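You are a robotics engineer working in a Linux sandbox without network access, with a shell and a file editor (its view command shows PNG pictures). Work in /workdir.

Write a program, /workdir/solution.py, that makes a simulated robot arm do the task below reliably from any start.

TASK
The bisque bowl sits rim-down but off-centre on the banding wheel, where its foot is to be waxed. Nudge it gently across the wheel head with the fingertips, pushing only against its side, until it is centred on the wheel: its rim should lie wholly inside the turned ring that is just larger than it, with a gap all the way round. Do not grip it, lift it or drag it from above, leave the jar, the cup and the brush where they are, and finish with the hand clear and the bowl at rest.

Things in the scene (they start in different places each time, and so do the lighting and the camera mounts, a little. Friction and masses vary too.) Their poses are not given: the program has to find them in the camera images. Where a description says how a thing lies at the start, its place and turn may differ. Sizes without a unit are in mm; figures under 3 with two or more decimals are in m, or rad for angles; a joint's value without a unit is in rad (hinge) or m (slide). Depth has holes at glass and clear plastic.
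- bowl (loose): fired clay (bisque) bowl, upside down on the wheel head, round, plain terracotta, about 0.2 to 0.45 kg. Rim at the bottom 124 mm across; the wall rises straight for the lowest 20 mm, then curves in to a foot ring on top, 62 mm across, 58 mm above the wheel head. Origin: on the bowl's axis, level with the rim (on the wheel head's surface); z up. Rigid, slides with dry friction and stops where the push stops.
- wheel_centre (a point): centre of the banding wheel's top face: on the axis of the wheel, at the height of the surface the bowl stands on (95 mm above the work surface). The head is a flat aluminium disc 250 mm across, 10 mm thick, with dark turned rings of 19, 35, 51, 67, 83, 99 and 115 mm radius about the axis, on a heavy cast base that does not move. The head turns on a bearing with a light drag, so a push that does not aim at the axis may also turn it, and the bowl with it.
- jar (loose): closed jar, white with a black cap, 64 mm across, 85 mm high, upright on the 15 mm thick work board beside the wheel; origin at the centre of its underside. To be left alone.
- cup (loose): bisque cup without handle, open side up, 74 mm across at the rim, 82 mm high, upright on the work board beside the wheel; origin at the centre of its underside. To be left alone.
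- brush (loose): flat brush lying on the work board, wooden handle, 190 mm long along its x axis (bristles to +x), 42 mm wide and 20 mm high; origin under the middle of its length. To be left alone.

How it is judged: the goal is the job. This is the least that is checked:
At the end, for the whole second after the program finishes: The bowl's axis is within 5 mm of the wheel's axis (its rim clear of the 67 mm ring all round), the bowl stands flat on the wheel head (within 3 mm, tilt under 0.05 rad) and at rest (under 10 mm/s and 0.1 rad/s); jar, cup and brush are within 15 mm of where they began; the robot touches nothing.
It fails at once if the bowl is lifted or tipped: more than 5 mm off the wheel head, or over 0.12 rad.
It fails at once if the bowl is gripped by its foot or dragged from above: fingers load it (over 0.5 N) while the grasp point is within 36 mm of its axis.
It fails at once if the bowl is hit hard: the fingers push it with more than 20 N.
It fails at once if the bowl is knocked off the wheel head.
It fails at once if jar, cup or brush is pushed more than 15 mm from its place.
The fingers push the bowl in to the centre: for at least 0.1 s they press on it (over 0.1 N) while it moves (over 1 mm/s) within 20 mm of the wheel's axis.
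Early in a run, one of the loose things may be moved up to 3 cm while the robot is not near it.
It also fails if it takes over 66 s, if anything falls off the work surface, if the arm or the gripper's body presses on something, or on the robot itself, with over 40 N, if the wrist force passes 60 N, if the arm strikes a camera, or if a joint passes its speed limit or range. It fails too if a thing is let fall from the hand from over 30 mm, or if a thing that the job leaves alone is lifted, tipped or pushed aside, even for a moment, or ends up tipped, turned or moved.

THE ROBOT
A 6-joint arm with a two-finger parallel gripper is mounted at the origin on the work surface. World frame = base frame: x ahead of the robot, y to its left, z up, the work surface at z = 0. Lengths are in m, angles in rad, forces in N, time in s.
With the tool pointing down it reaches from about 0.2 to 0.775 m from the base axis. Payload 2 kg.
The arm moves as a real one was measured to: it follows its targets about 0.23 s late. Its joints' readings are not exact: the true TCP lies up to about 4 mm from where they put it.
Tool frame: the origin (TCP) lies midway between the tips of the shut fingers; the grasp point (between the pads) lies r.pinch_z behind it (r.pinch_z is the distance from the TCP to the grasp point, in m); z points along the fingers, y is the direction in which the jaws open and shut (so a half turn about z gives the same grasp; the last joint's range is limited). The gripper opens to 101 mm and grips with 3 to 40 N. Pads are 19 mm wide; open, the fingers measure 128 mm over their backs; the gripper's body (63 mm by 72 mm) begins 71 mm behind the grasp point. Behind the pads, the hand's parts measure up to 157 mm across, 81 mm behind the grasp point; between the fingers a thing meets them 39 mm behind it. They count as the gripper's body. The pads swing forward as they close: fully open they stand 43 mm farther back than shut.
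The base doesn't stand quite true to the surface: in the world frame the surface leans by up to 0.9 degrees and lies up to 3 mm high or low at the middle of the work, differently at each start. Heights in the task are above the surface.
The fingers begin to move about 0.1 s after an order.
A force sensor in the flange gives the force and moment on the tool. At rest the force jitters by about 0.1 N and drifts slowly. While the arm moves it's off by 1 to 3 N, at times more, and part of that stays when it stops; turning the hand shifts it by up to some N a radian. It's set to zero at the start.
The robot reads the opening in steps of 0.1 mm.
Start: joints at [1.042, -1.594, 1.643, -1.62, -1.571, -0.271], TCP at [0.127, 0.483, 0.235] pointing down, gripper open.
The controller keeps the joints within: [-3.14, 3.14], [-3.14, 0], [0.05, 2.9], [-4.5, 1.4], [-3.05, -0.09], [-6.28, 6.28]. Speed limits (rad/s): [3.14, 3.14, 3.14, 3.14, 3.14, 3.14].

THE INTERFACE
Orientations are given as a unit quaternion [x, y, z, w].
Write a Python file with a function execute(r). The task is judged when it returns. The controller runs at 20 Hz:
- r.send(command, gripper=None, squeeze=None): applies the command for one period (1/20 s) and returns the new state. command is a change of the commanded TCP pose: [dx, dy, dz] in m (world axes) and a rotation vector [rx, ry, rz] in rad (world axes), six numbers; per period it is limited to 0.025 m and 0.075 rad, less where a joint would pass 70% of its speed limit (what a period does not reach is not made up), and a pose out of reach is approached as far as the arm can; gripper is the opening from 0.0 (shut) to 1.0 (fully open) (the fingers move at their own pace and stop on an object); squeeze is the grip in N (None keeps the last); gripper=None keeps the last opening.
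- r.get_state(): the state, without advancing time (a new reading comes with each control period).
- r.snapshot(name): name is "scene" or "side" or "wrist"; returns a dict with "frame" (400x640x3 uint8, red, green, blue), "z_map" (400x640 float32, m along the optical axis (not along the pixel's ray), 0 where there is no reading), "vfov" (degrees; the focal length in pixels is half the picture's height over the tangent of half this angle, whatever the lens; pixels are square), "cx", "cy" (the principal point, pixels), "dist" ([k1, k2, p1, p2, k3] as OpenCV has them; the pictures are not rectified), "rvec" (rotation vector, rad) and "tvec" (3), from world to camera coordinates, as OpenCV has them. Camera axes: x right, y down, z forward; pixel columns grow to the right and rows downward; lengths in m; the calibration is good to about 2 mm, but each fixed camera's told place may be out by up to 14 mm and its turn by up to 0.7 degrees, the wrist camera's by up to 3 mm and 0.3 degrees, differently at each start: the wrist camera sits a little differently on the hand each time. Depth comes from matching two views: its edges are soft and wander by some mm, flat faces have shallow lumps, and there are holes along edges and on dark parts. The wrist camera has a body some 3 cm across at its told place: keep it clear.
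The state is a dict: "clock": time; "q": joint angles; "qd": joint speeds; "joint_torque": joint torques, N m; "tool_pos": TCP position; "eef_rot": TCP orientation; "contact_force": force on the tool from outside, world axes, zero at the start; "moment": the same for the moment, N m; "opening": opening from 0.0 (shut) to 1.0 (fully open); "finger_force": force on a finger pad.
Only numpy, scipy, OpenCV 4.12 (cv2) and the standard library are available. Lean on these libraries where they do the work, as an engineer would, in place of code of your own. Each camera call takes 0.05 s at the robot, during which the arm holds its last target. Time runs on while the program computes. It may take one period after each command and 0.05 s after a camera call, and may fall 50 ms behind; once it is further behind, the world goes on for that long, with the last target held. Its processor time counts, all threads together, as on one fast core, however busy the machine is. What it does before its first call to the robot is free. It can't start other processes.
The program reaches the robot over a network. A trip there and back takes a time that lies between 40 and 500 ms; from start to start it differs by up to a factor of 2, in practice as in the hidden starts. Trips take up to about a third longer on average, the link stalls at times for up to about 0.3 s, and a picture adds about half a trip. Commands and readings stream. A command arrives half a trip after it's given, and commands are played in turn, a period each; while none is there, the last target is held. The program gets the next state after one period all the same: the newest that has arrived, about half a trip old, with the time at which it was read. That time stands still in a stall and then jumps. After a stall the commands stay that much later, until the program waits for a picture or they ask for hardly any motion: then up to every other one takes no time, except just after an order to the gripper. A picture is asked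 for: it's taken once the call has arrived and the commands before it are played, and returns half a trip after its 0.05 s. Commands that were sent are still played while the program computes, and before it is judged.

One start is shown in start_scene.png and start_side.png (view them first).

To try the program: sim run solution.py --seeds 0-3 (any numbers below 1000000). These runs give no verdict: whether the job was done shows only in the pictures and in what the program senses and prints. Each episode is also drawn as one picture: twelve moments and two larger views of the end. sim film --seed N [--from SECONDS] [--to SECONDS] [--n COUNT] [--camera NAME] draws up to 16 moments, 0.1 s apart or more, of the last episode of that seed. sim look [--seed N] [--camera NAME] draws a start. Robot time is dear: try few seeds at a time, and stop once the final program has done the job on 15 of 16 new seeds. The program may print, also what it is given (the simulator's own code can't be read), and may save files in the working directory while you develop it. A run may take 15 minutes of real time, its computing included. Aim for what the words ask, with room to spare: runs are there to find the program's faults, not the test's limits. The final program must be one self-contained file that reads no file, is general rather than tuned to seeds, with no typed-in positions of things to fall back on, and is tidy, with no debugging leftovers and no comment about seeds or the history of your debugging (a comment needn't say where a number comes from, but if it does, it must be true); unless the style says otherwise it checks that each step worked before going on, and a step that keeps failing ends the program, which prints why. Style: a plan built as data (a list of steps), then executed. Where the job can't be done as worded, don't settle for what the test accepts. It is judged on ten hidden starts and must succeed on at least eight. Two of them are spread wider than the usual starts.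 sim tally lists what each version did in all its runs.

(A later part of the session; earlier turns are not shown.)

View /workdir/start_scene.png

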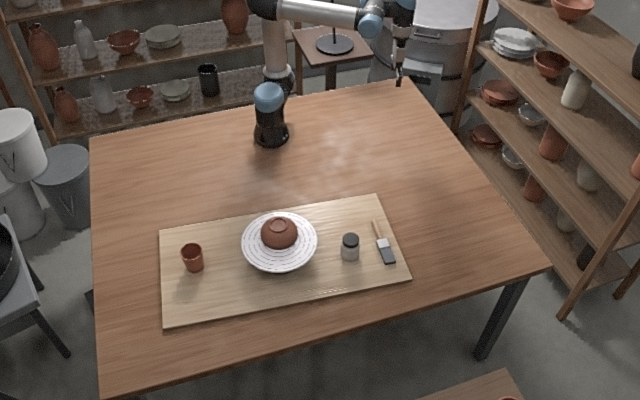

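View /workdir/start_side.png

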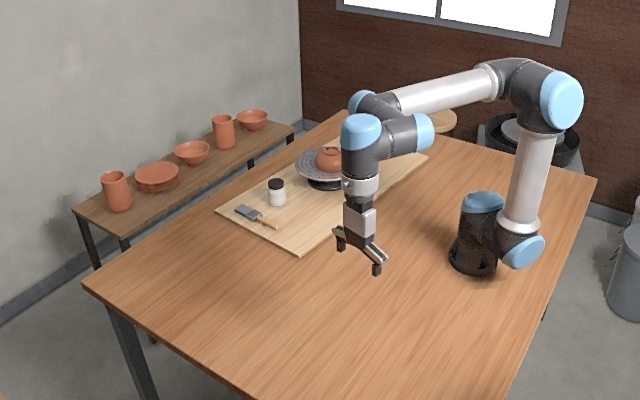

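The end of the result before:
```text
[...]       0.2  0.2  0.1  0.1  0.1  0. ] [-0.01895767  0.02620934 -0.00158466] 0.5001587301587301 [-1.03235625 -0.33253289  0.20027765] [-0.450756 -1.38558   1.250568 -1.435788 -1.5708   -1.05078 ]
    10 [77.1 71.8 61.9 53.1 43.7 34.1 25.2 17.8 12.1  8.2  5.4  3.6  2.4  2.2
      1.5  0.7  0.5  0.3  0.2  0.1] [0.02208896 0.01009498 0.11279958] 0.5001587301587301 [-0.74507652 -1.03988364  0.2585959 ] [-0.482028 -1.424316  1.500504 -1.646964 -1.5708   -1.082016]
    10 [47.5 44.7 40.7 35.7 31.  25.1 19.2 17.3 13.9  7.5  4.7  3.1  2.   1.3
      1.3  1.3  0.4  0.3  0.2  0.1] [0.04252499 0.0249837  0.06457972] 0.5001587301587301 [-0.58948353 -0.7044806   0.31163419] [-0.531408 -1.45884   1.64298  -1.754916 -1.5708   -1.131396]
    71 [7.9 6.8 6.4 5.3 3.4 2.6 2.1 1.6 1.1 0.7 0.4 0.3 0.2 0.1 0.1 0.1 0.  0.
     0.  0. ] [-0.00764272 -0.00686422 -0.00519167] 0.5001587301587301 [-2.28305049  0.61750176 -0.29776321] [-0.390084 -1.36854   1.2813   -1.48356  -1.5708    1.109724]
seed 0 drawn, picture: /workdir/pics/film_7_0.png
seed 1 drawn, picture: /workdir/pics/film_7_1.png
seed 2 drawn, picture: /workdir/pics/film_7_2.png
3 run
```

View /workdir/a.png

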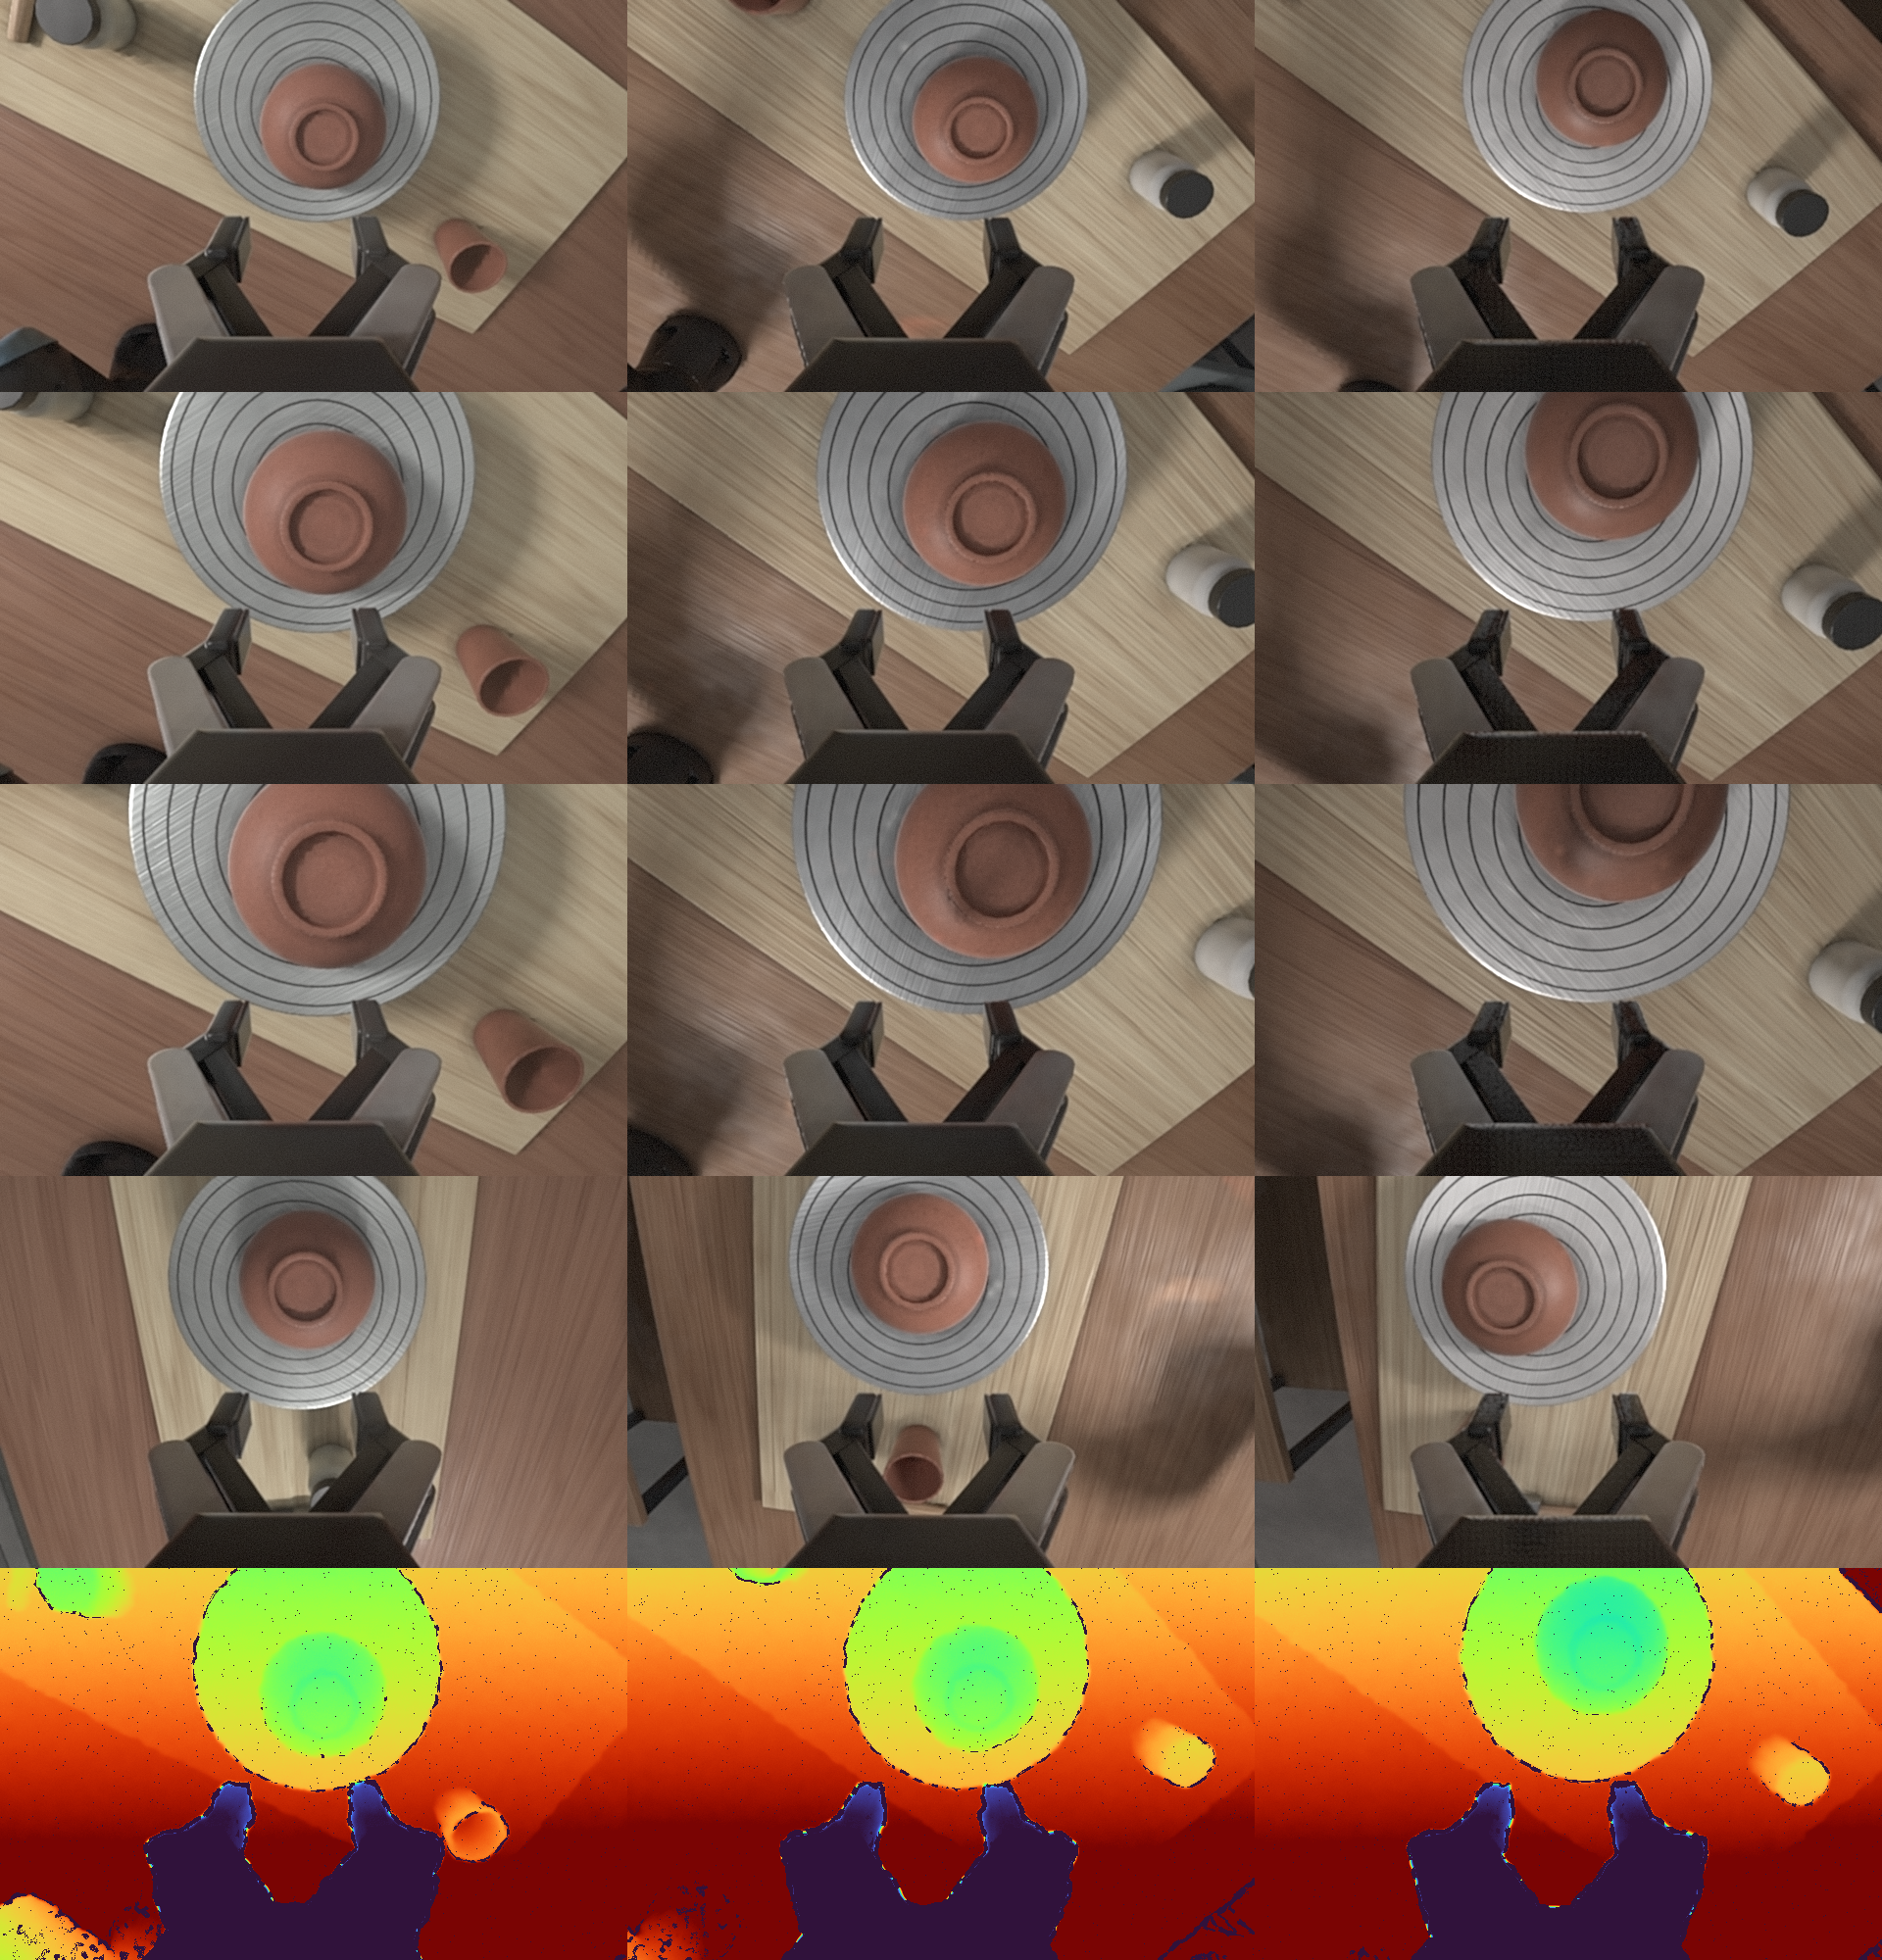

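```bash
cd /workdir; cat > solution.py <<'E'
"""Centre the upturned bowl on the banding wheel by nudging its side with the fingertips.

The hand points down with the jaws half open, so the two fingertips form a notch in which the
round bowl seats itself. The wrist camera sees the turned rings and the bowl's outline in one
picture, so their offset does not depend on where the camera or the arm believe they are. The
bowl is pushed towards the axis in ever shorter nudges and measured again after each.
"""
from dataclasses import dataclass
from typing import Callable, Optional

import cv2
import numpy as np
from scipy.optimize import least_squares
from scipy.spatial.transform import Rotation

# The things (m).
HEAD_HEIGHT = 0.095
HEAD_RADIUS = 0.125
RING_RADII = np.array([0.019, 0.035, 0.051, 0.067, 0.083, 0.099, 0.115])
BOWL_RADIUS = 0.062
BOWL_WALL = np.array([[0.000, 0.0620], [0.020, 0.0620], [0.026, 0.0605], [0.032, 0.0575]])  # height, radius

# The hand.
OPENING = 0.5
HALF_GAP = OPENING * 0.101 / 2
PAD_WIDTH = 0.019
TIP_SETBACK = 0.008      # how far the half-open fingertips stand behind the TCP
SEAT = np.sqrt(BOWL_RADIUS ** 2 - HALF_GAP ** 2) + PAD_WIDTH / 2   # TCP to the seated bowl's axis

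# Heights of the fingertips above the wheel head, and distances along the hand's heading (m).
SURVEY_HEIGHT = 0.180
HOVER_HEIGHT = 0.085
PUSH_HEIGHT = 0.011
SURVEY_BACK = 0.015      # TCP behind the wheel's axis, which puts the whole bowl in view
STAND_OFF = 0.013        # room between fingers and bowl on the way down and up

# Motion (peak speeds in m/s and rad/s).
PERIOD = 0.05
TRAVEL_SPEED = 0.30
CAREFUL_SPEED = 0.07
PUSH_SPEED = 0.018
TURN_SPEED = 1.3
WRIST_RANGE = 4.7
FORCE_LIMIT = 10.0       # N of change during a move near the bowl

# Goals.
AIM = 0.0008             # stop nudging within this of the axis
ACCEPT = 0.002           # the job is done within this
MAX_NUDGES = 7
TIME_LIMIT = 66.0
TIME_TO_LEAVE = 9.0      # s kept for getting the hand clear


class StepFailed(Exception):
    """A step did not have the effect it should."""


def require(condition, why):
    if not condition:
        raise StepFailed(why)


def heading(yaw):
    """Rotation of the plane that takes (ahead of the hand, to its left) to world x, y."""
    return np.array([[np.cos(yaw), -np.sin(yaw)], [np.sin(yaw), np.cos(yaw)]])


# ---------------------------------------------------------------- seeing

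class Picture:
    """A snapshot and its camera's geometry."""

    def __init__(self, shot):
        self.rgb, self.depth = shot["frame"], shot["z_map"]
        focal = self.depth.shape[0] / 2 / np.tan(np.radians(shot["vfov"]) / 2)
        self.matrix = np.array([[focal, 0, shot["cx"]], [0, focal, shot["cy"]], [0, 0, 1]])
        self.dist, self.rvec, self.tvec = (np.array(shot[k], float) for k in ("dist", "rvec", "tvec"))
        self.rotation = Rotation.from_rotvec(self.rvec).as_matrix()
        self.eye = -self.rotation.T @ self.tvec

    def rays(self, pixels):
        """World directions through pixels (column, row), scaled to unit depth."""
        flat = cv2.undistortPoints(np.array(pixels, float).reshape(-1, 1, 2), self.matrix, self.dist)
        return cv2.convertPointsToHomogeneous(flat)[:, 0] @ self.rotation

    def cloud(self, stride):
        """World points of every stride-th depth reading."""
        rows, cols = stride * np.argwhere(self.depth[::stride, ::stride] > 0).T
        require(len(rows) > 0, "the depth picture is empty")
        return self.eye + self.rays(np.c_[cols, rows]) * self.depth[rows, cols, None]

    def disc_mask(self, centre, radius):
        """Pixels that show a level disc."""
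        angles = np.linspace(0, 2 * np.pi, 90, endpoint=False)
        edge = centre + radius * np.c_[np.cos(angles), np.sin(angles), np.zeros_like(angles)]
        outline = cv2.projectPoints(edge, self.rvec, self.tvec, self.matrix, self.dist)[0]
        return cv2.fillPoly(np.zeros(self.depth.shape, np.uint8), [np.rint(outline).astype(np.int32)], 1)

    def on_head(self, rays, head, height=0.0):
        """Where rays meet the plane at a height above the head (x, y, z, two tilts), about its axis."""
        tilt = Rotation.from_rotvec([head[3], head[4], 0]).as_matrix()
        eye, rays = (self.eye - head[:3]) @ tilt, rays @ tilt
        return eye[:2] + rays[:, :2] * (height - eye[2]) / rays[:, 2:]


def best_match(points, template, cell, reach):
    """Where within reach of the origin a square template covers the most cells holding points."""
    half = round(reach / cell) + len(template) // 2
    edges = (np.arange(-half, half + 2) - 0.5) * cell
    grid = np.histogram2d(points[:, 0], points[:, 1], [edges, edges])[0] > 0
    score = cv2.matchTemplate(grid.astype(np.float32), template.astype(np.float32), cv2.TM_CCORR)
    peak = np.array(np.unravel_index(score.argmax(), score.shape))
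    return (peak - len(score) // 2) * cell, score.max() / template.sum()


def radius_grid(cell):
    """Distance from the middle, for a square of cells that spans the wheel head."""
    axis = np.arange(-round(HEAD_RADIUS / cell), round(HEAD_RADIUS / cell) + 1) * cell
    return np.hypot(*np.meshgrid(axis, axis))


def ring_error(radii):
    """Signed distance from the nearest turned ring."""
    return radii - RING_RADII[np.abs(radii[..., None] - RING_RADII).argmin(axis=-1)]


def locate_wheel(picture):
    """Rough centre of the head from a fixed camera: the one raised disc of its size within reach."""
    points = picture.cloud(1)
    distance = np.hypot(points[:, 0], points[:, 1])
    raised = points[(points[:, 2] > HEAD_HEIGHT - 0.04) & (points[:, 2] < HEAD_HEIGHT + 0.09) & (distance > 0.2)]
    centre, cover = best_match(raised, radius_grid(0.01) < HEAD_RADIUS, 0.01, 0.8)
    require(cover > 0.6, "no wheel in the picture")
    return np.r_[centre, HEAD_HEIGHT]


def fit_head(picture, guess):
    """Pose of the head (x, y, z, two tilts) that lays the picture's thin dark lines on the rings."""
    points = picture.cloud(4) - guess
    level = points[(np.hypot(points[:, 0], points[:, 1]) < HEAD_RADIUS) & (np.abs(points[:, 2]) < 0.018), 2]
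    require(len(level) > 100, "the wheel head is not in view")
    head = np.r_[guess + [0, 0, np.median(level)], 0, 0]

    grey = cv2.GaussianBlur(cv2.cvtColor(picture.rgb, cv2.COLOR_RGB2GRAY).astype(np.float32), (0, 0), 0.7)
    ground = cv2.morphologyEx(grey, cv2.MORPH_CLOSE, np.ones((5, 5), np.uint8))
    dark = (grey < 0.87 * ground) & (ground > 40) & (picture.disc_mask(head[:3], HEAD_RADIUS + 0.04) > 0)
    require(dark.sum() > 400, "the rings do not show")
    rays = picture.rays(np.argwhere(dark)[:, ::-1])
    rings = np.abs(ring_error(radius_grid(0.001))) < 0.0015
    head[:2] += best_match(picture.on_head(rays, head), rings, 0.001, 0.06)[0]

    def misfit(pose, rays):
        return ring_error(np.linalg.norm(picture.on_head(rays, pose), axis=1)) * 1e3

    for band in (3.5, 2.0):   # mm
        near = rays[np.abs(misfit(head, rays)) < band]
        require(len(near) > 400, "the rings do not show")
        head = least_squares(misfit, head, args=(near[::2],), loss="soft_l1", f_scale=0.5,
                             x_scale=[1, 1, 1, 10, 10], max_nfev=20).x
    on_rings = np.abs(misfit(head, rays))[np.linalg.norm(picture.on_head(rays, head), axis=1) < RING_RADII[-1] + 0.004] < 1.5
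    require(on_rings.mean() > 0.4 and np.hypot(*head[3:]) < 0.06, "the dark lines do not match the rings")
    return head


def fit_bowl(picture, head):
    """Offset of the bowl's axis from the wheel's, from its red outline against the grey head."""
    rgb = cv2.GaussianBlur(picture.rgb.astype(np.float32), (0, 0), 1.0)
    redness = np.clip(255 * (rgb[..., 0] - rgb[..., 1]) / (rgb[..., 0] + 10), 0, 255).astype(np.uint8)
    disc = picture.disc_mask(head[:3], HEAD_RADIUS - 0.002)
    threshold = cv2.threshold(redness[disc > 0], 0, 1, cv2.THRESH_OTSU)[0]
    red = cv2.morphologyEx((redness > threshold) * disc, cv2.MORPH_OPEN, np.ones((5, 5), np.uint8))
    contours = cv2.findContours(red, cv2.RETR_EXTERNAL, cv2.CHAIN_APPROX_NONE)[0]
    require(len(contours) > 0, "no bowl on the wheel head")
    outline = max(contours, key=cv2.contourArea)[:, 0]
    inner = cv2.erode(disc, np.ones((7, 7), np.uint8), borderValue=0)
    outline = outline[inner[outline[:, 1], outline[:, 0]] > 0]
    require(len(outline) > 120, "too little of the bowl's outline shows")
    rays = picture.rays(outline)
    crossings = np.array([picture.on_head(rays, head, height) for height in BOWL_WALL[:, 0]])

    def misfit(bowl):
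        """By how much each ray misses the wall, for an axis (x, y) and a swelling of the outline."""
        gaps = np.linalg.norm(crossings - bowl[:2], axis=2) - BOWL_WALL[:, 1:]
        return (gaps.min(axis=0) - bowl[2]) * 1e3

    fit = least_squares(misfit, np.r_[crossings[1].mean(axis=0), 0], loss="soft_l1", f_scale=0.5)
    require(np.mean(np.abs(fit.fun) < 1.5) > 0.7 and abs(fit.x[2]) < 0.003, "the outline is not the bowl's")
    return fit.x[:2]


# ---------------------------------------------------------------- moving

class Arm:
    """Straight, smooth moves of the downward hand; yaw is the heading of the tool's x axis."""

    def __init__(self, robot):
        self.robot = robot
        self.state = robot.get_state()
        self.position, self.yaw = self.read_pose()

    def read_pose(self):
        ahead = Rotation.from_quat(self.state["eef_rot"]).apply([1, 0, 0])
        return np.array(self.state["tool_pos"]), np.arctan2(ahead[1], ahead[0])

    def send(self, shift=(0, 0, 0), turn=0.0):
        self.state = self.robot.send(np.r_[shift, 0, 0, turn], gripper=OPENING)
        self.position = self.position + shift
        self.yaw += turn

    def turn_to(self, yaw):
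        """The shorter turn to a heading, unless that winds the last joint too far."""
        turn = (yaw - self.yaw + np.pi) % (2 * np.pi) - np.pi
        if abs(self.state["q"][5] - turn) > WRIST_RANGE:
            turn -= np.copysign(2 * np.pi, turn)
        return turn

    def move(self, target, speed, yaw=None, guarded=False, settle=True):
        """Go to a target; a guarded move stops when the force on the hand changes too much."""
        shift, turn = target - self.position, 0.0 if yaw is None else self.turn_to(yaw)
        duration = 1.5 * max(np.linalg.norm(shift) / speed, abs(turn) / TURN_SPEED, 0.2)
        t = np.linspace(0, 1, int(np.ceil(duration / PERIOD)) + 1)
        resting = np.array(self.state["contact_force"])

        def watch():
            force = np.linalg.norm(self.state["contact_force"] - resting)
            require(not guarded or force < FORCE_LIMIT, f"the hand met {force:.0f} N")

        for share in np.diff(t * t * (3 - 2 * t)):
            self.send(shift * share, turn * share)
            watch()
        if settle:
            self.settle(watch)

    def settle(self, watch):
        for _ in range(round(3.0 / PERIOD)):
            self.send()
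            watch()
            position, yaw = self.read_pose()
            if np.linalg.norm(position - self.position) < 0.0003 and np.cos(yaw - self.yaw) > np.cos(0.003):
                return
        miss = np.linalg.norm(position - self.position)
        self.position, self.yaw = position, yaw
        require(miss < 0.002, f"the hand stopped {miss * 1e3:.0f} mm from its target")


# ---------------------------------------------------------------- the job

class Job:
    """What is known of the scene, and the actions of the plan; each checks its own result."""

    def __init__(self, robot):
        self.robot = robot
        self.arm = Arm(robot)
        self.wheel = None                    # centre of the head's top face
        self.offset = None                   # bowl's axis minus wheel's axis, world x, y
        self.seat = np.array([SEAT, 0.0])    # the seated bowl's axis from the TCP: ahead, left

    @property
    def bowl(self):
        return self.wheel[:2] + self.offset

    @property
    def error(self):
        return np.linalg.norm(self.offset)

    def tcp(self, xy, tip_height):
        return np.r_[xy, self.wheel[2] + tip_height - TIP_SETBACK]

    def behind_bowl(self, yaw):
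        return self.bowl - heading(yaw) @ (self.seat + [STAND_OFF, 0])

    def check_time(self):
        require(self.arm.state["clock"] < TIME_LIMIT - TIME_TO_LEAVE, "time is running out")

    def measure(self):
        """Update wheel and bowl from a wrist picture, taking another if one cannot be read."""
        for pictures_left in (2, 1, 0):
            picture = Picture(self.robot.snapshot("wrist"))
            try:
                head = fit_head(picture, self.wheel)
                self.wheel, self.offset = head[:3], fit_bowl(picture, head)
                return
            except StepFailed:
                if not pictures_left:
                    raise

    def find_wheel(self):
        try:
            self.wheel = locate_wheel(Picture(self.robot.snapshot("scene")))
        except StepFailed:
            self.wheel = locate_wheel(Picture(self.robot.snapshot("side")))

    def survey(self):
        self.check_time()
        above = self.wheel[:2] - heading(self.arm.yaw) @ [SURVEY_BACK, 0]
        self.arm.move(self.tcp(above, SURVEY_HEIGHT), TRAVEL_SPEED)
        require(abs(self.arm.state["opening"] - OPENING) < 0.03, "the jaws are not half open")
        self.measure()

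    def line_up(self):
        self.check_time()
        yaw = np.arctan2(-self.offset[1], -self.offset[0])
        planned = self.offset
        self.arm.move(self.tcp(self.behind_bowl(yaw), HOVER_HEIGHT), TRAVEL_SPEED, yaw)
        self.measure()
        require(np.linalg.norm(self.offset - planned) < 0.004, "the bowl has moved")

    def lower(self):
        self.check_time()
        spot = self.behind_bowl(self.arm.yaw)
        before = self.offset
        self.arm.move(self.tcp(spot, HOVER_HEIGHT - 0.015), CAREFUL_SPEED, guarded=True, settle=False)
        self.arm.move(self.tcp(spot, PUSH_HEIGHT), CAREFUL_SPEED, guarded=True)
        self.measure()
        require(np.linalg.norm(self.offset - before) < 0.004, "the bowl moved while the hand came down")

    def nudge(self):
        """Push most of the remaining way, look, and repeat while this heading can still help."""
        axes = heading(self.arm.yaw)
        for _ in range(MAX_NUDGES):
            self.check_time()
            left_over = 0.4 * self.offset if self.error > 0.006 else np.zeros(2)
            target = self.wheel[:2] + left_over - axes @ self.seat
            self.arm.move(self.tcp(target, PUSH_HEIGHT), PUSH_SPEED, guarded=True)
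            self.measure()
            seat = (self.bowl - self.arm.position[:2]) @ axes
            require(np.linalg.norm(seat - [SEAT, 0]) < 0.010, "the bowl is not seated against the fingertips")
            self.seat = seat
            ahead, aside = -self.offset @ axes
            if self.error < AIM or ahead < abs(aside):
                return
        raise StepFailed("the bowl does not follow the fingers")

    def withdraw(self):
        """If the fingers are down, back them away from the bowl and raise them above it."""
        if self.wheel is None:
            return
        back = self.arm.position[:2] - heading(self.arm.yaw) @ [STAND_OFF, 0]
        clear = self.tcp(back, HOVER_HEIGHT)
        if self.arm.position[2] < clear[2] - 0.01:
            self.arm.move(np.r_[back, self.arm.position[2]], CAREFUL_SPEED, settle=False)
            self.arm.move(clear, TRAVEL_SPEED / 2)

    def confirm(self):
        """Two looks from above must show the bowl centred and still."""
        self.survey()
        first = self.offset
        self.measure()
        require(np.linalg.norm(self.offset - first) < 0.001, "the bowl is still moving")
        require(self.error < ACCEPT, f"the bowl is {self.error * 1e3:.1f} mm off centre")


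@dataclass(frozen=True)
class Step:
    name: str
    action: Callable[[Job], None]
    retry_from: Optional[str] = None    # where to take the plan up after a failure; default: this step
    tries: int = 3


PLAN = [
    Step("find the wheel", Job.find_wheel),
    Step("survey", Job.survey, retry_from="find the wheel"),
    Step("line up", Job.line_up, retry_from="survey"),
    Step("lower", Job.lower, retry_from="survey"),
    Step("nudge", Job.nudge, retry_from="survey"),
    Step("withdraw", Job.withdraw),
    Step("confirm", Job.confirm, retry_from="line up"),
]


def execute(r):
    job = Job(r)
    names = [step.name for step in PLAN]
    failures = dict.fromkeys(names, 0)
    index = 0
    while index < len(PLAN):
        step = PLAN[index]
        try:
            step.action(job)
            index += 1
        except StepFailed as why:
            failures[step.name] += 1
            print(f"'{step.name}' failed: {why}")
            try:
                job.withdraw()
                job.check_time()
                require(failures[step.name] < step.tries, f"'{step.name}' keeps failing")
            except StepFailed as reason:
                print(f"Giving up: {reason}")
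                return
            index = names.index(step.retry_from or step.name)
    print(f"Done: the bowl is {job.error * 1e3:.1f} mm from the wheel's axis")
E
cat > off.py <<'E'
import pickle,glob,time,solution as S,numpy as np
import matplotlib
E
cat > off.py <<'E'
import pickle,glob,time,solution as S,numpy as np
np.set_printoptions(precision=2,suppress=True,linewidth=200)
for f in sorted(glob.glob('d/p_*')):
    o=pickle.load(open(f,'rb'))
    for n in('scene','side'):
        t=time.time()
        try: print(n,S.locate_wheel(S.Picture(o[n])),time.time()-t)
        except S.StepFailed as e: print(n,e)
ls=S.least_squares;last=[]
def spy(*a,**k):
    r=ls(*a,**k);last.append(r);return r
S.least_squares=spy
prof=[]
for f in sorted(glob.glob('d/w_*')):
    g=np.array([int(x) for x in f[4:-4].split('_')]+[95])/1e3
    for w,s in pickle.load(open(f,'rb')):
        t=time.process_time();p=S.Picture(w);h=S.fit_head(p,g);b=S.fit_bowl(p,h)
        print(h*1e3,b*1e3,'swell %.2f rms %.2f ring %.2f n %d t %.2f'%(last[-1].x[2]*1e3,last[-1].fun.std(),last[-2].fun.std(),len(last[-2].fun),time.process_time()-t))
        P=(p.cloud(1)-h[:3])@S.Rotation.from_rotvec([h[3],h[4],0]).as_matrix();rr=np.hypot(*(P[:,:2]-b).T)
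        prof.append([np.median(P[(abs(rr-x/1e3)<.0005)&(P[:,2]<.08),2])*1e3 for x in list(range(28,68,2))+[75]])
    print()
print(np.c_[list(range(28,68,2))+[75],np.mean(prof,0),np.std(prof,0)])
E
python3 off.py
```

```text
scene [ 0.59 -0.12  0.1 ] 0.04505157470703125
side no wheel in the picture
scene [0.5  0.02 0.1 ] 0.029908180236816406
side no wheel in the picture
scene [0.59 0.   0.1 ] 0.029218673706054688
side [0.61 0.   0.1 ] 0.02812671661376953
scene [0.67 0.02 0.1 ] 0.0295102596282959
side [0.69 0.01 0.1 ] 0.028876066207885742
[504.06  21.74  96.55  -1.53  10.39] [-10.05 -13.06] swell -1.48 rms 0.46 ring 0.73 n 2541 t 0.14
[504.15  21.64  96.66  -1.52  12.99] [-10.02 -13.13] swell -1.32 rms 0.33 ring 0.69 n 3099 t 0.11
[504.51  21.69  96.72  -7.7   21.68] [-10.19 -13.43] swell -1.30 rms 0.33 ring 0.67 n 2851 t 0.12
[507.45  24.23  96.59  -2.7   10.94] [-10.01 -13.37] swell -1.49 rms 0.42 ring 0.74 n 2722 t 0.12

[ 605.54 -137.12   92.68    5.17   -6.48] [ -2.57 -11.45] swell -0.92 rms 0.46 ring 0.80 n 2739 t 0.10
[ 605.43 -136.97   92.76    3.56   -4.68] [ -2.5  -11.59] swell -0.87 rms 0.32 ring 0.74 n 3186 t 0.12
[ 605.61 -137.14   93.      4.55    1.62] [ -2.93 -11.52] swell -1.09 rms 0.30 ring 0.71 n 3097 t 0.12
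[ 603.93 -130.81   92.47    7.71   -6.17] [ -2.39 -11.42] swell -0.98 rms 0.39 ring 0.79 n 2677 t 0.11

[693.28   5.72  98.21  11.04   3.96] [20.64  0.09] swell -1.55 rms 0.51 ring 0.80 n 2501 t 0.11
[693.6    5.6   98.37   6.47   4.73] [20.15 -0.2 ] swell -1.66 rms 0.32 ring 0.75 n 3172 t 0.11
[693.77   5.35  98.47   5.85   5.96] [19.77 -0.35] swell -1.77 rms 0.28 ring 0.70 n 3538 t 0.13
[693.11  10.28  98.34   9.54  -6.05] [20.43  0.01] swell -1.45 rms 0.41 ring 0.78 n 2885 t 0.11

[[28.   58.08  0.55]
 [30.   56.61  0.5 ]
 [32.   52.4   0.55]
 [34.   50.16  0.51]
 [36.   49.08  0.52]
 [38.   48.25  0.55]
 [40.   47.48  0.51]
 [42.   46.6   0.51]
 [44.   45.33  0.56]
 [46.   43.78  0.54]
 [48.   42.21  0.51]
 [50.   40.57  0.48]
 [52.   38.79  0.46]
 [54.   36.33  0.5 ]
 [56.   33.34  0.55]
 [58.   29.78  0.57]
 [60.   24.42  0.92]
 [62.   16.19  2.17]
 [64.    7.    2.81]
 [66.    2.03  1.14]
 [75.    0.36  0.71]]
```

```bash
cd /workdir; sed -i 's/^BOWL_WALL = .*/BOWL_WALL = np.array([[0.000, 0.0620], [0.020, 0.0613], [0.025, 0.0598], [0.030, 0.0579]])  # height, radius/' solution.py
(cat solution.py; cat <<'E'
def execute(r):
    j=Job(r);j.find_wheel();j.survey();print(j.wheel,j.offset)
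    yaw=np.arctan2(j.offset[1],j.offset[0]); 
    xy=j.wheel[:2]-heading(yaw)@[.09,0]
    a=j.arm
    a.move(j.tcp(xy,.085),.3,yaw);j.measure();print(j.wheel,j.offset)
    a.move(j.tcp(xy,.010),.1);j.measure();print(j.wheel,j.offset)
    f0=a.state['contact_force'][2];L=[]
    for k in range(160):
        a.send((0,0,-.00012));d=a.state['contact_force'][2]-f0;L.append((round((a.state['tool_pos'][2]-j.wheel[2])*1e3,1),round(d,1)))
        if d>2.5:break
    print([(float(x),float(y)) for x,y in L[-12:]])
    a.move(j.tcp(xy,.13),.1)
    a.move(np.array([.72,.25,.24]),.3)
    a.move(np.array([.72,.25,.18]),.3)
    try:a.move(np.array([.87,.30,.18]),.08)
    except StepFailed as e: print(e)
    print(np.hypot(*a.position[:2]),a.position,a.state['q'],a.state['eef_rot'])
E
) > probe.py; sim run probe.py --seeds 1-2
```

```text
seed 1: ran (29.55 s)
  peaks (forces smoothed over 0.04 s; joint_speed as a share of its limit): {'wrist_N': 12.08, 'joint_speed': 0.41}
  printed:
    [0.50467393 0.02034713 0.09659276] [-0.01013027 -0.0136546 ]
    [0.50786311 0.02334216 0.0958595 ] [-0.00996624 -0.01309984]
    [0.50752216 0.02326159 0.09578617] [-0.009782   -0.01311897]
    [(-7.1, -0.3), (-7.3, -0.5), (-7.3, -0.5), (-7.5, -0.7), (-7.6, -0.3), (-7.8, -0.6), (-7.9, -0.5), (-8.0, -0.4), (-8.1, -0.4), (-8.2, -0.4), (-8.3, 1.5), (-8.3, 2.8)]
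    the hand stopped 50 mm from its target
    0.8749718754541534 [0.82719032 0.28518758 0.15964309] [ 0.1758   -0.434016  0.051    -1.233468 -1.56444  -3.898164] [-0.44942757  0.89301905 -0.00349578  0.02279517]
seed 2: ran (31.27 s)
  peaks (forces smoothed over 0.04 s; joint_speed as a share of its limit): {'wrist_N': 11.77, 'joint_speed': 0.42}
  printed:
    [ 0.60787338 -0.13672336  0.09258285] [-0.00271823 -0.01216023]
    [ 0.604685   -0.13023002  0.09236568] [-0.00229925 -0.01127887]
    [ 0.60476997 -0.13005486  0.09230915] [-0.00236441 -0.01145698]
    [(-5.3, 0.1), (-5.4, 0.2), (-5.5, -0.0), (-5.6, -0.4), (-5.8, 0.1), (-5.9, -0.2), (-5.9, -0.1), (-5.9, -0.1), (-6.2, 1.5), (-6.2, 1.7), (-6.2, 2.2), (-6.3, 2.8)]
    the hand stopped 50 mm from its target
    0.8749718754541534 [0.82719032 0.28518758 0.15964309] [ 0.1758   -0.434016  0.051    -1.233468 -1.56444   1.966656] [-0.62507522  0.78022377 -0.00815323  0.02157232]
seed 1 drawn, picture: /workdir/pics/film_9_1.png
seed 2 drawn, picture: /workdir/pics/film_9_2.png
2 run
```

```bash
cd /workdir; sed -i 's/^TIP_SETBACK = 0.008 /TIP_SETBACK = 0.007 /' solution.py
cat > tail.py <<'E'

import pickle
_m=Job.measure;_shots=[]
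def _measure(s):
    _m(s)
    ax=heading(s.arm.yaw)
    print('t%.1f'%s.arm.state['clock'],'h%.0f'%((s.arm.position[2]-s.wheel[2]+TIP_SETBACK)*1e3),'wheel',np.round(s.wheel*1e3,1),'err',np.round(-s.offset@ax*1e3,1),'seat',np.round((s.bowl-s.arm.position[:2])@ax*1e3,1),'yaw%.2f'%s.arm.yaw)
Job.measure=_measure
_P=Picture.__init__
def _pi(s,shot): _shots.append(shot);_P(s,shot)
Picture.__init__=_pi
_e=execute
def execute(r):
    try:_e(r)
    finally: pickle.dump(_shots,open('d/r_%d.pkl'%abs(_shots[0]['tvec'][0]*1e6),'wb'))
E
cat solution.py tail.py > dev.py; sim run dev.py --seeds 0-3
```

```text
seed 0: ran (25.12 s)
  peaks (forces smoothed over 0.04 s; joint_speed as a share of its limit): {'wrist_N': 1.11, 'joint_speed': 0.39}
  printed:
    t4.9 h177 wheel [694.9   5.5  98.3] err [-4.8 20.2] seat [ 12.1 -48. ] yaw1.31
    t8.4 h86 wheel [694.8  10.1  97.3] err [21.6  0.7] seat [78.4 -5.3] yaw3.11
    t11.4 h11 wheel [694.6  10.4  97.3] err [21.9  0.8] seat [79.2 -0.5] yaw3.11
    t14.8 h11 wheel [694.9  10.1  97.5] err [10.2  2.4] seat [64.4 -1.8] yaw3.11
    t16.8 h11 wheel [695.   10.2  97.6] err [3.8 1. ] seat [64.5 -1.9] yaw3.11
    t18.3 h11 wheel [695.1  10.1  97.6] err [-0.1  0.1] seat [64.5 -1.9] yaw3.11
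    t22.5 h180 wheel [696.4   9.2  98. ] err [-0.3 -0.1] seat [14.  1.] yaw3.11
    t22.5 h180 wheel [696.4   9.2  98.1] err [-0.3 -0.1] seat [14.  1.] yaw3.11
    Done: the bowl is 0.4 mm from the wheel's axis
seed 1: ran (20.92 s)
  peaks (forces smoothed over 0.04 s; joint_speed as a share of its limit): {'wrist_N': 1.1, 'joint_speed': 0.24}
  printed:
    t4.1 h179 wheel [504.7  20.3  96.5] err [15.9 -6.3] seat [0.7 1.9] yaw1.31
    t6.0 h85 wheel [504.7  21.1  96.6] err [17.1 -0.1] seat [79.7  0.6] yaw0.94
    t8.8 h11 wheel [504.7  21.4  96.5] err [17.4  0.1] seat [79.1 -0.1] yaw0.94
    t11.8 h11 wheel [504.6  21.4  96.4] err [ 9.1 -1.4] seat [64.1  1.6] yaw0.94
    t13.3 h11 wheel [504.7  21.5  96.4] err [ 3.5 -0.7] seat [64.2  1.7] yaw0.94
    t14.8 h11 wheel [504.6  21.5  96.4] err [-0.1  0. ] seat [64.3  1.7] yaw0.94
    t18.6 h180 wheel [504.3  21.1  96.6] err [-0.6 -0.4] seat [15.1  0.5] yaw0.94
    t18.6 h180 wheel [504.2  21.1  96.5] err [-0.6 -0.3] seat [15.1  0.5] yaw0.94
    Done: the bowl is 0.7 mm from the wheel's axis
seed 2: ran (23.29 s)
  peaks (forces smoothed over 0.04 s; joint_speed as a share of its limit): {'wrist_N': 1.28, 'joint_speed': 0.24}
  printed:
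    t5.0 h182 wheel [ 607.9 -136.8   92.6] err [12.4  0.4] seat [ -9. -22.] yaw1.31
    t7.3 h85 wheel [ 607.8 -136.7   92.2] err [11.6  0.2] seat [79.9 -0.1] yaw1.34
    t10.2 h11 wheel [ 607.6 -136.2   92.2] err [12.2  0.6] seat [78.9  0. ] yaw1.34
    t13.1 h11 wheel [ 607.5 -136.2   92.2] err [7.5 1.4] seat [63.5 -1.1] yaw1.34
    t14.8 h11 wheel [ 607.6 -135.8   92.2] err [3.3 1.2] seat [63.6 -1.7] yaw1.34
    t16.5 h11 wheel [ 607.5 -136.    92.2] err [-0.1  0.2] seat [63.5 -1.9] yaw1.34
    t20.8 h180 wheel [ 607.9 -136.6   92.4] err [-0.1 -0.2] seat [14.6 -0.4] yaw1.34
    t20.8 h180 wheel [ 607.9 -136.6   92.4] err [-0.1 -0.2] seat [14.6 -0.4] yaw1.34
    Done: the bowl is 0.2 mm from the wheel's axis
seed 3: ran (25.47 s)
  peaks (forces smoothed over 0.04 s; joint_speed as a share of its limit): {'wrist_N': 1.95, 'joint_speed': 0.43}
  printed:
    t4.6 h180 wheel [607.1   1.4  94.9] err [-13.7 -23.4] seat [34.3  7.2] yaw1.31
    t8.4 h85 wheel [606.    1.2  95.1] err [27.9 -0.1] seat [77.7 -0.7] yaw-0.79
    t11.4 h11 wheel [605.8   1.1  95. ] err [27.5 -0.1] seat [79.5 -0.2] yaw-0.79
    t15.2 h11 wheel [605.8   1.2  94.9] err [11.2  1. ] seat [65.8 -1. ] yaw-0.79
    t17.1 h11 wheel [605.7   1.2  94.9] err [4.3 0.5] seat [66.  -1.1] yaw-0.79
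    t18.7 h11 wheel [605.8   0.9  94.8] err [ 0.3 -0.2] seat [65.9 -1. ] yaw-0.79
    t22.9 h180 wheel [605.6   2.   94.9] err [ 0.3 -0. ] seat [13.8  0.6] yaw-0.79
    t22.9 h180 wheel [605.6   2.1  95. ] err [0.2 0.1] seat [13.9  0.6] yaw-0.79
    Done: the bowl is 0.2 mm from the wheel's axis
seed 0 drawn, picture: /workdir/pics/film_13_0.png
seed 1 drawn, picture: /workdir/pics/film_13_1.png
seed 2 drawn, picture: /workdir/pics/film_13_2.png
seed 3 drawn, picture: /workdir/pics/film_13_3.png
4 run
```

View /workdir/pics/film_13_0.png

```bash
cd /workdir; python3 -c "
import pickle,glob,cv2,numpy as np
rows=[]
for f in sorted(glob.glob('d/r_*')):
    o=pickle.load(open(f,'rb'))
    rows.append(np.hstack([o[i]['frame'][...,::-1] for i in (3,6,-1)]))
cv2.imwrite('a.png',np.vstack(rows))"
```

View /workdir/a.png

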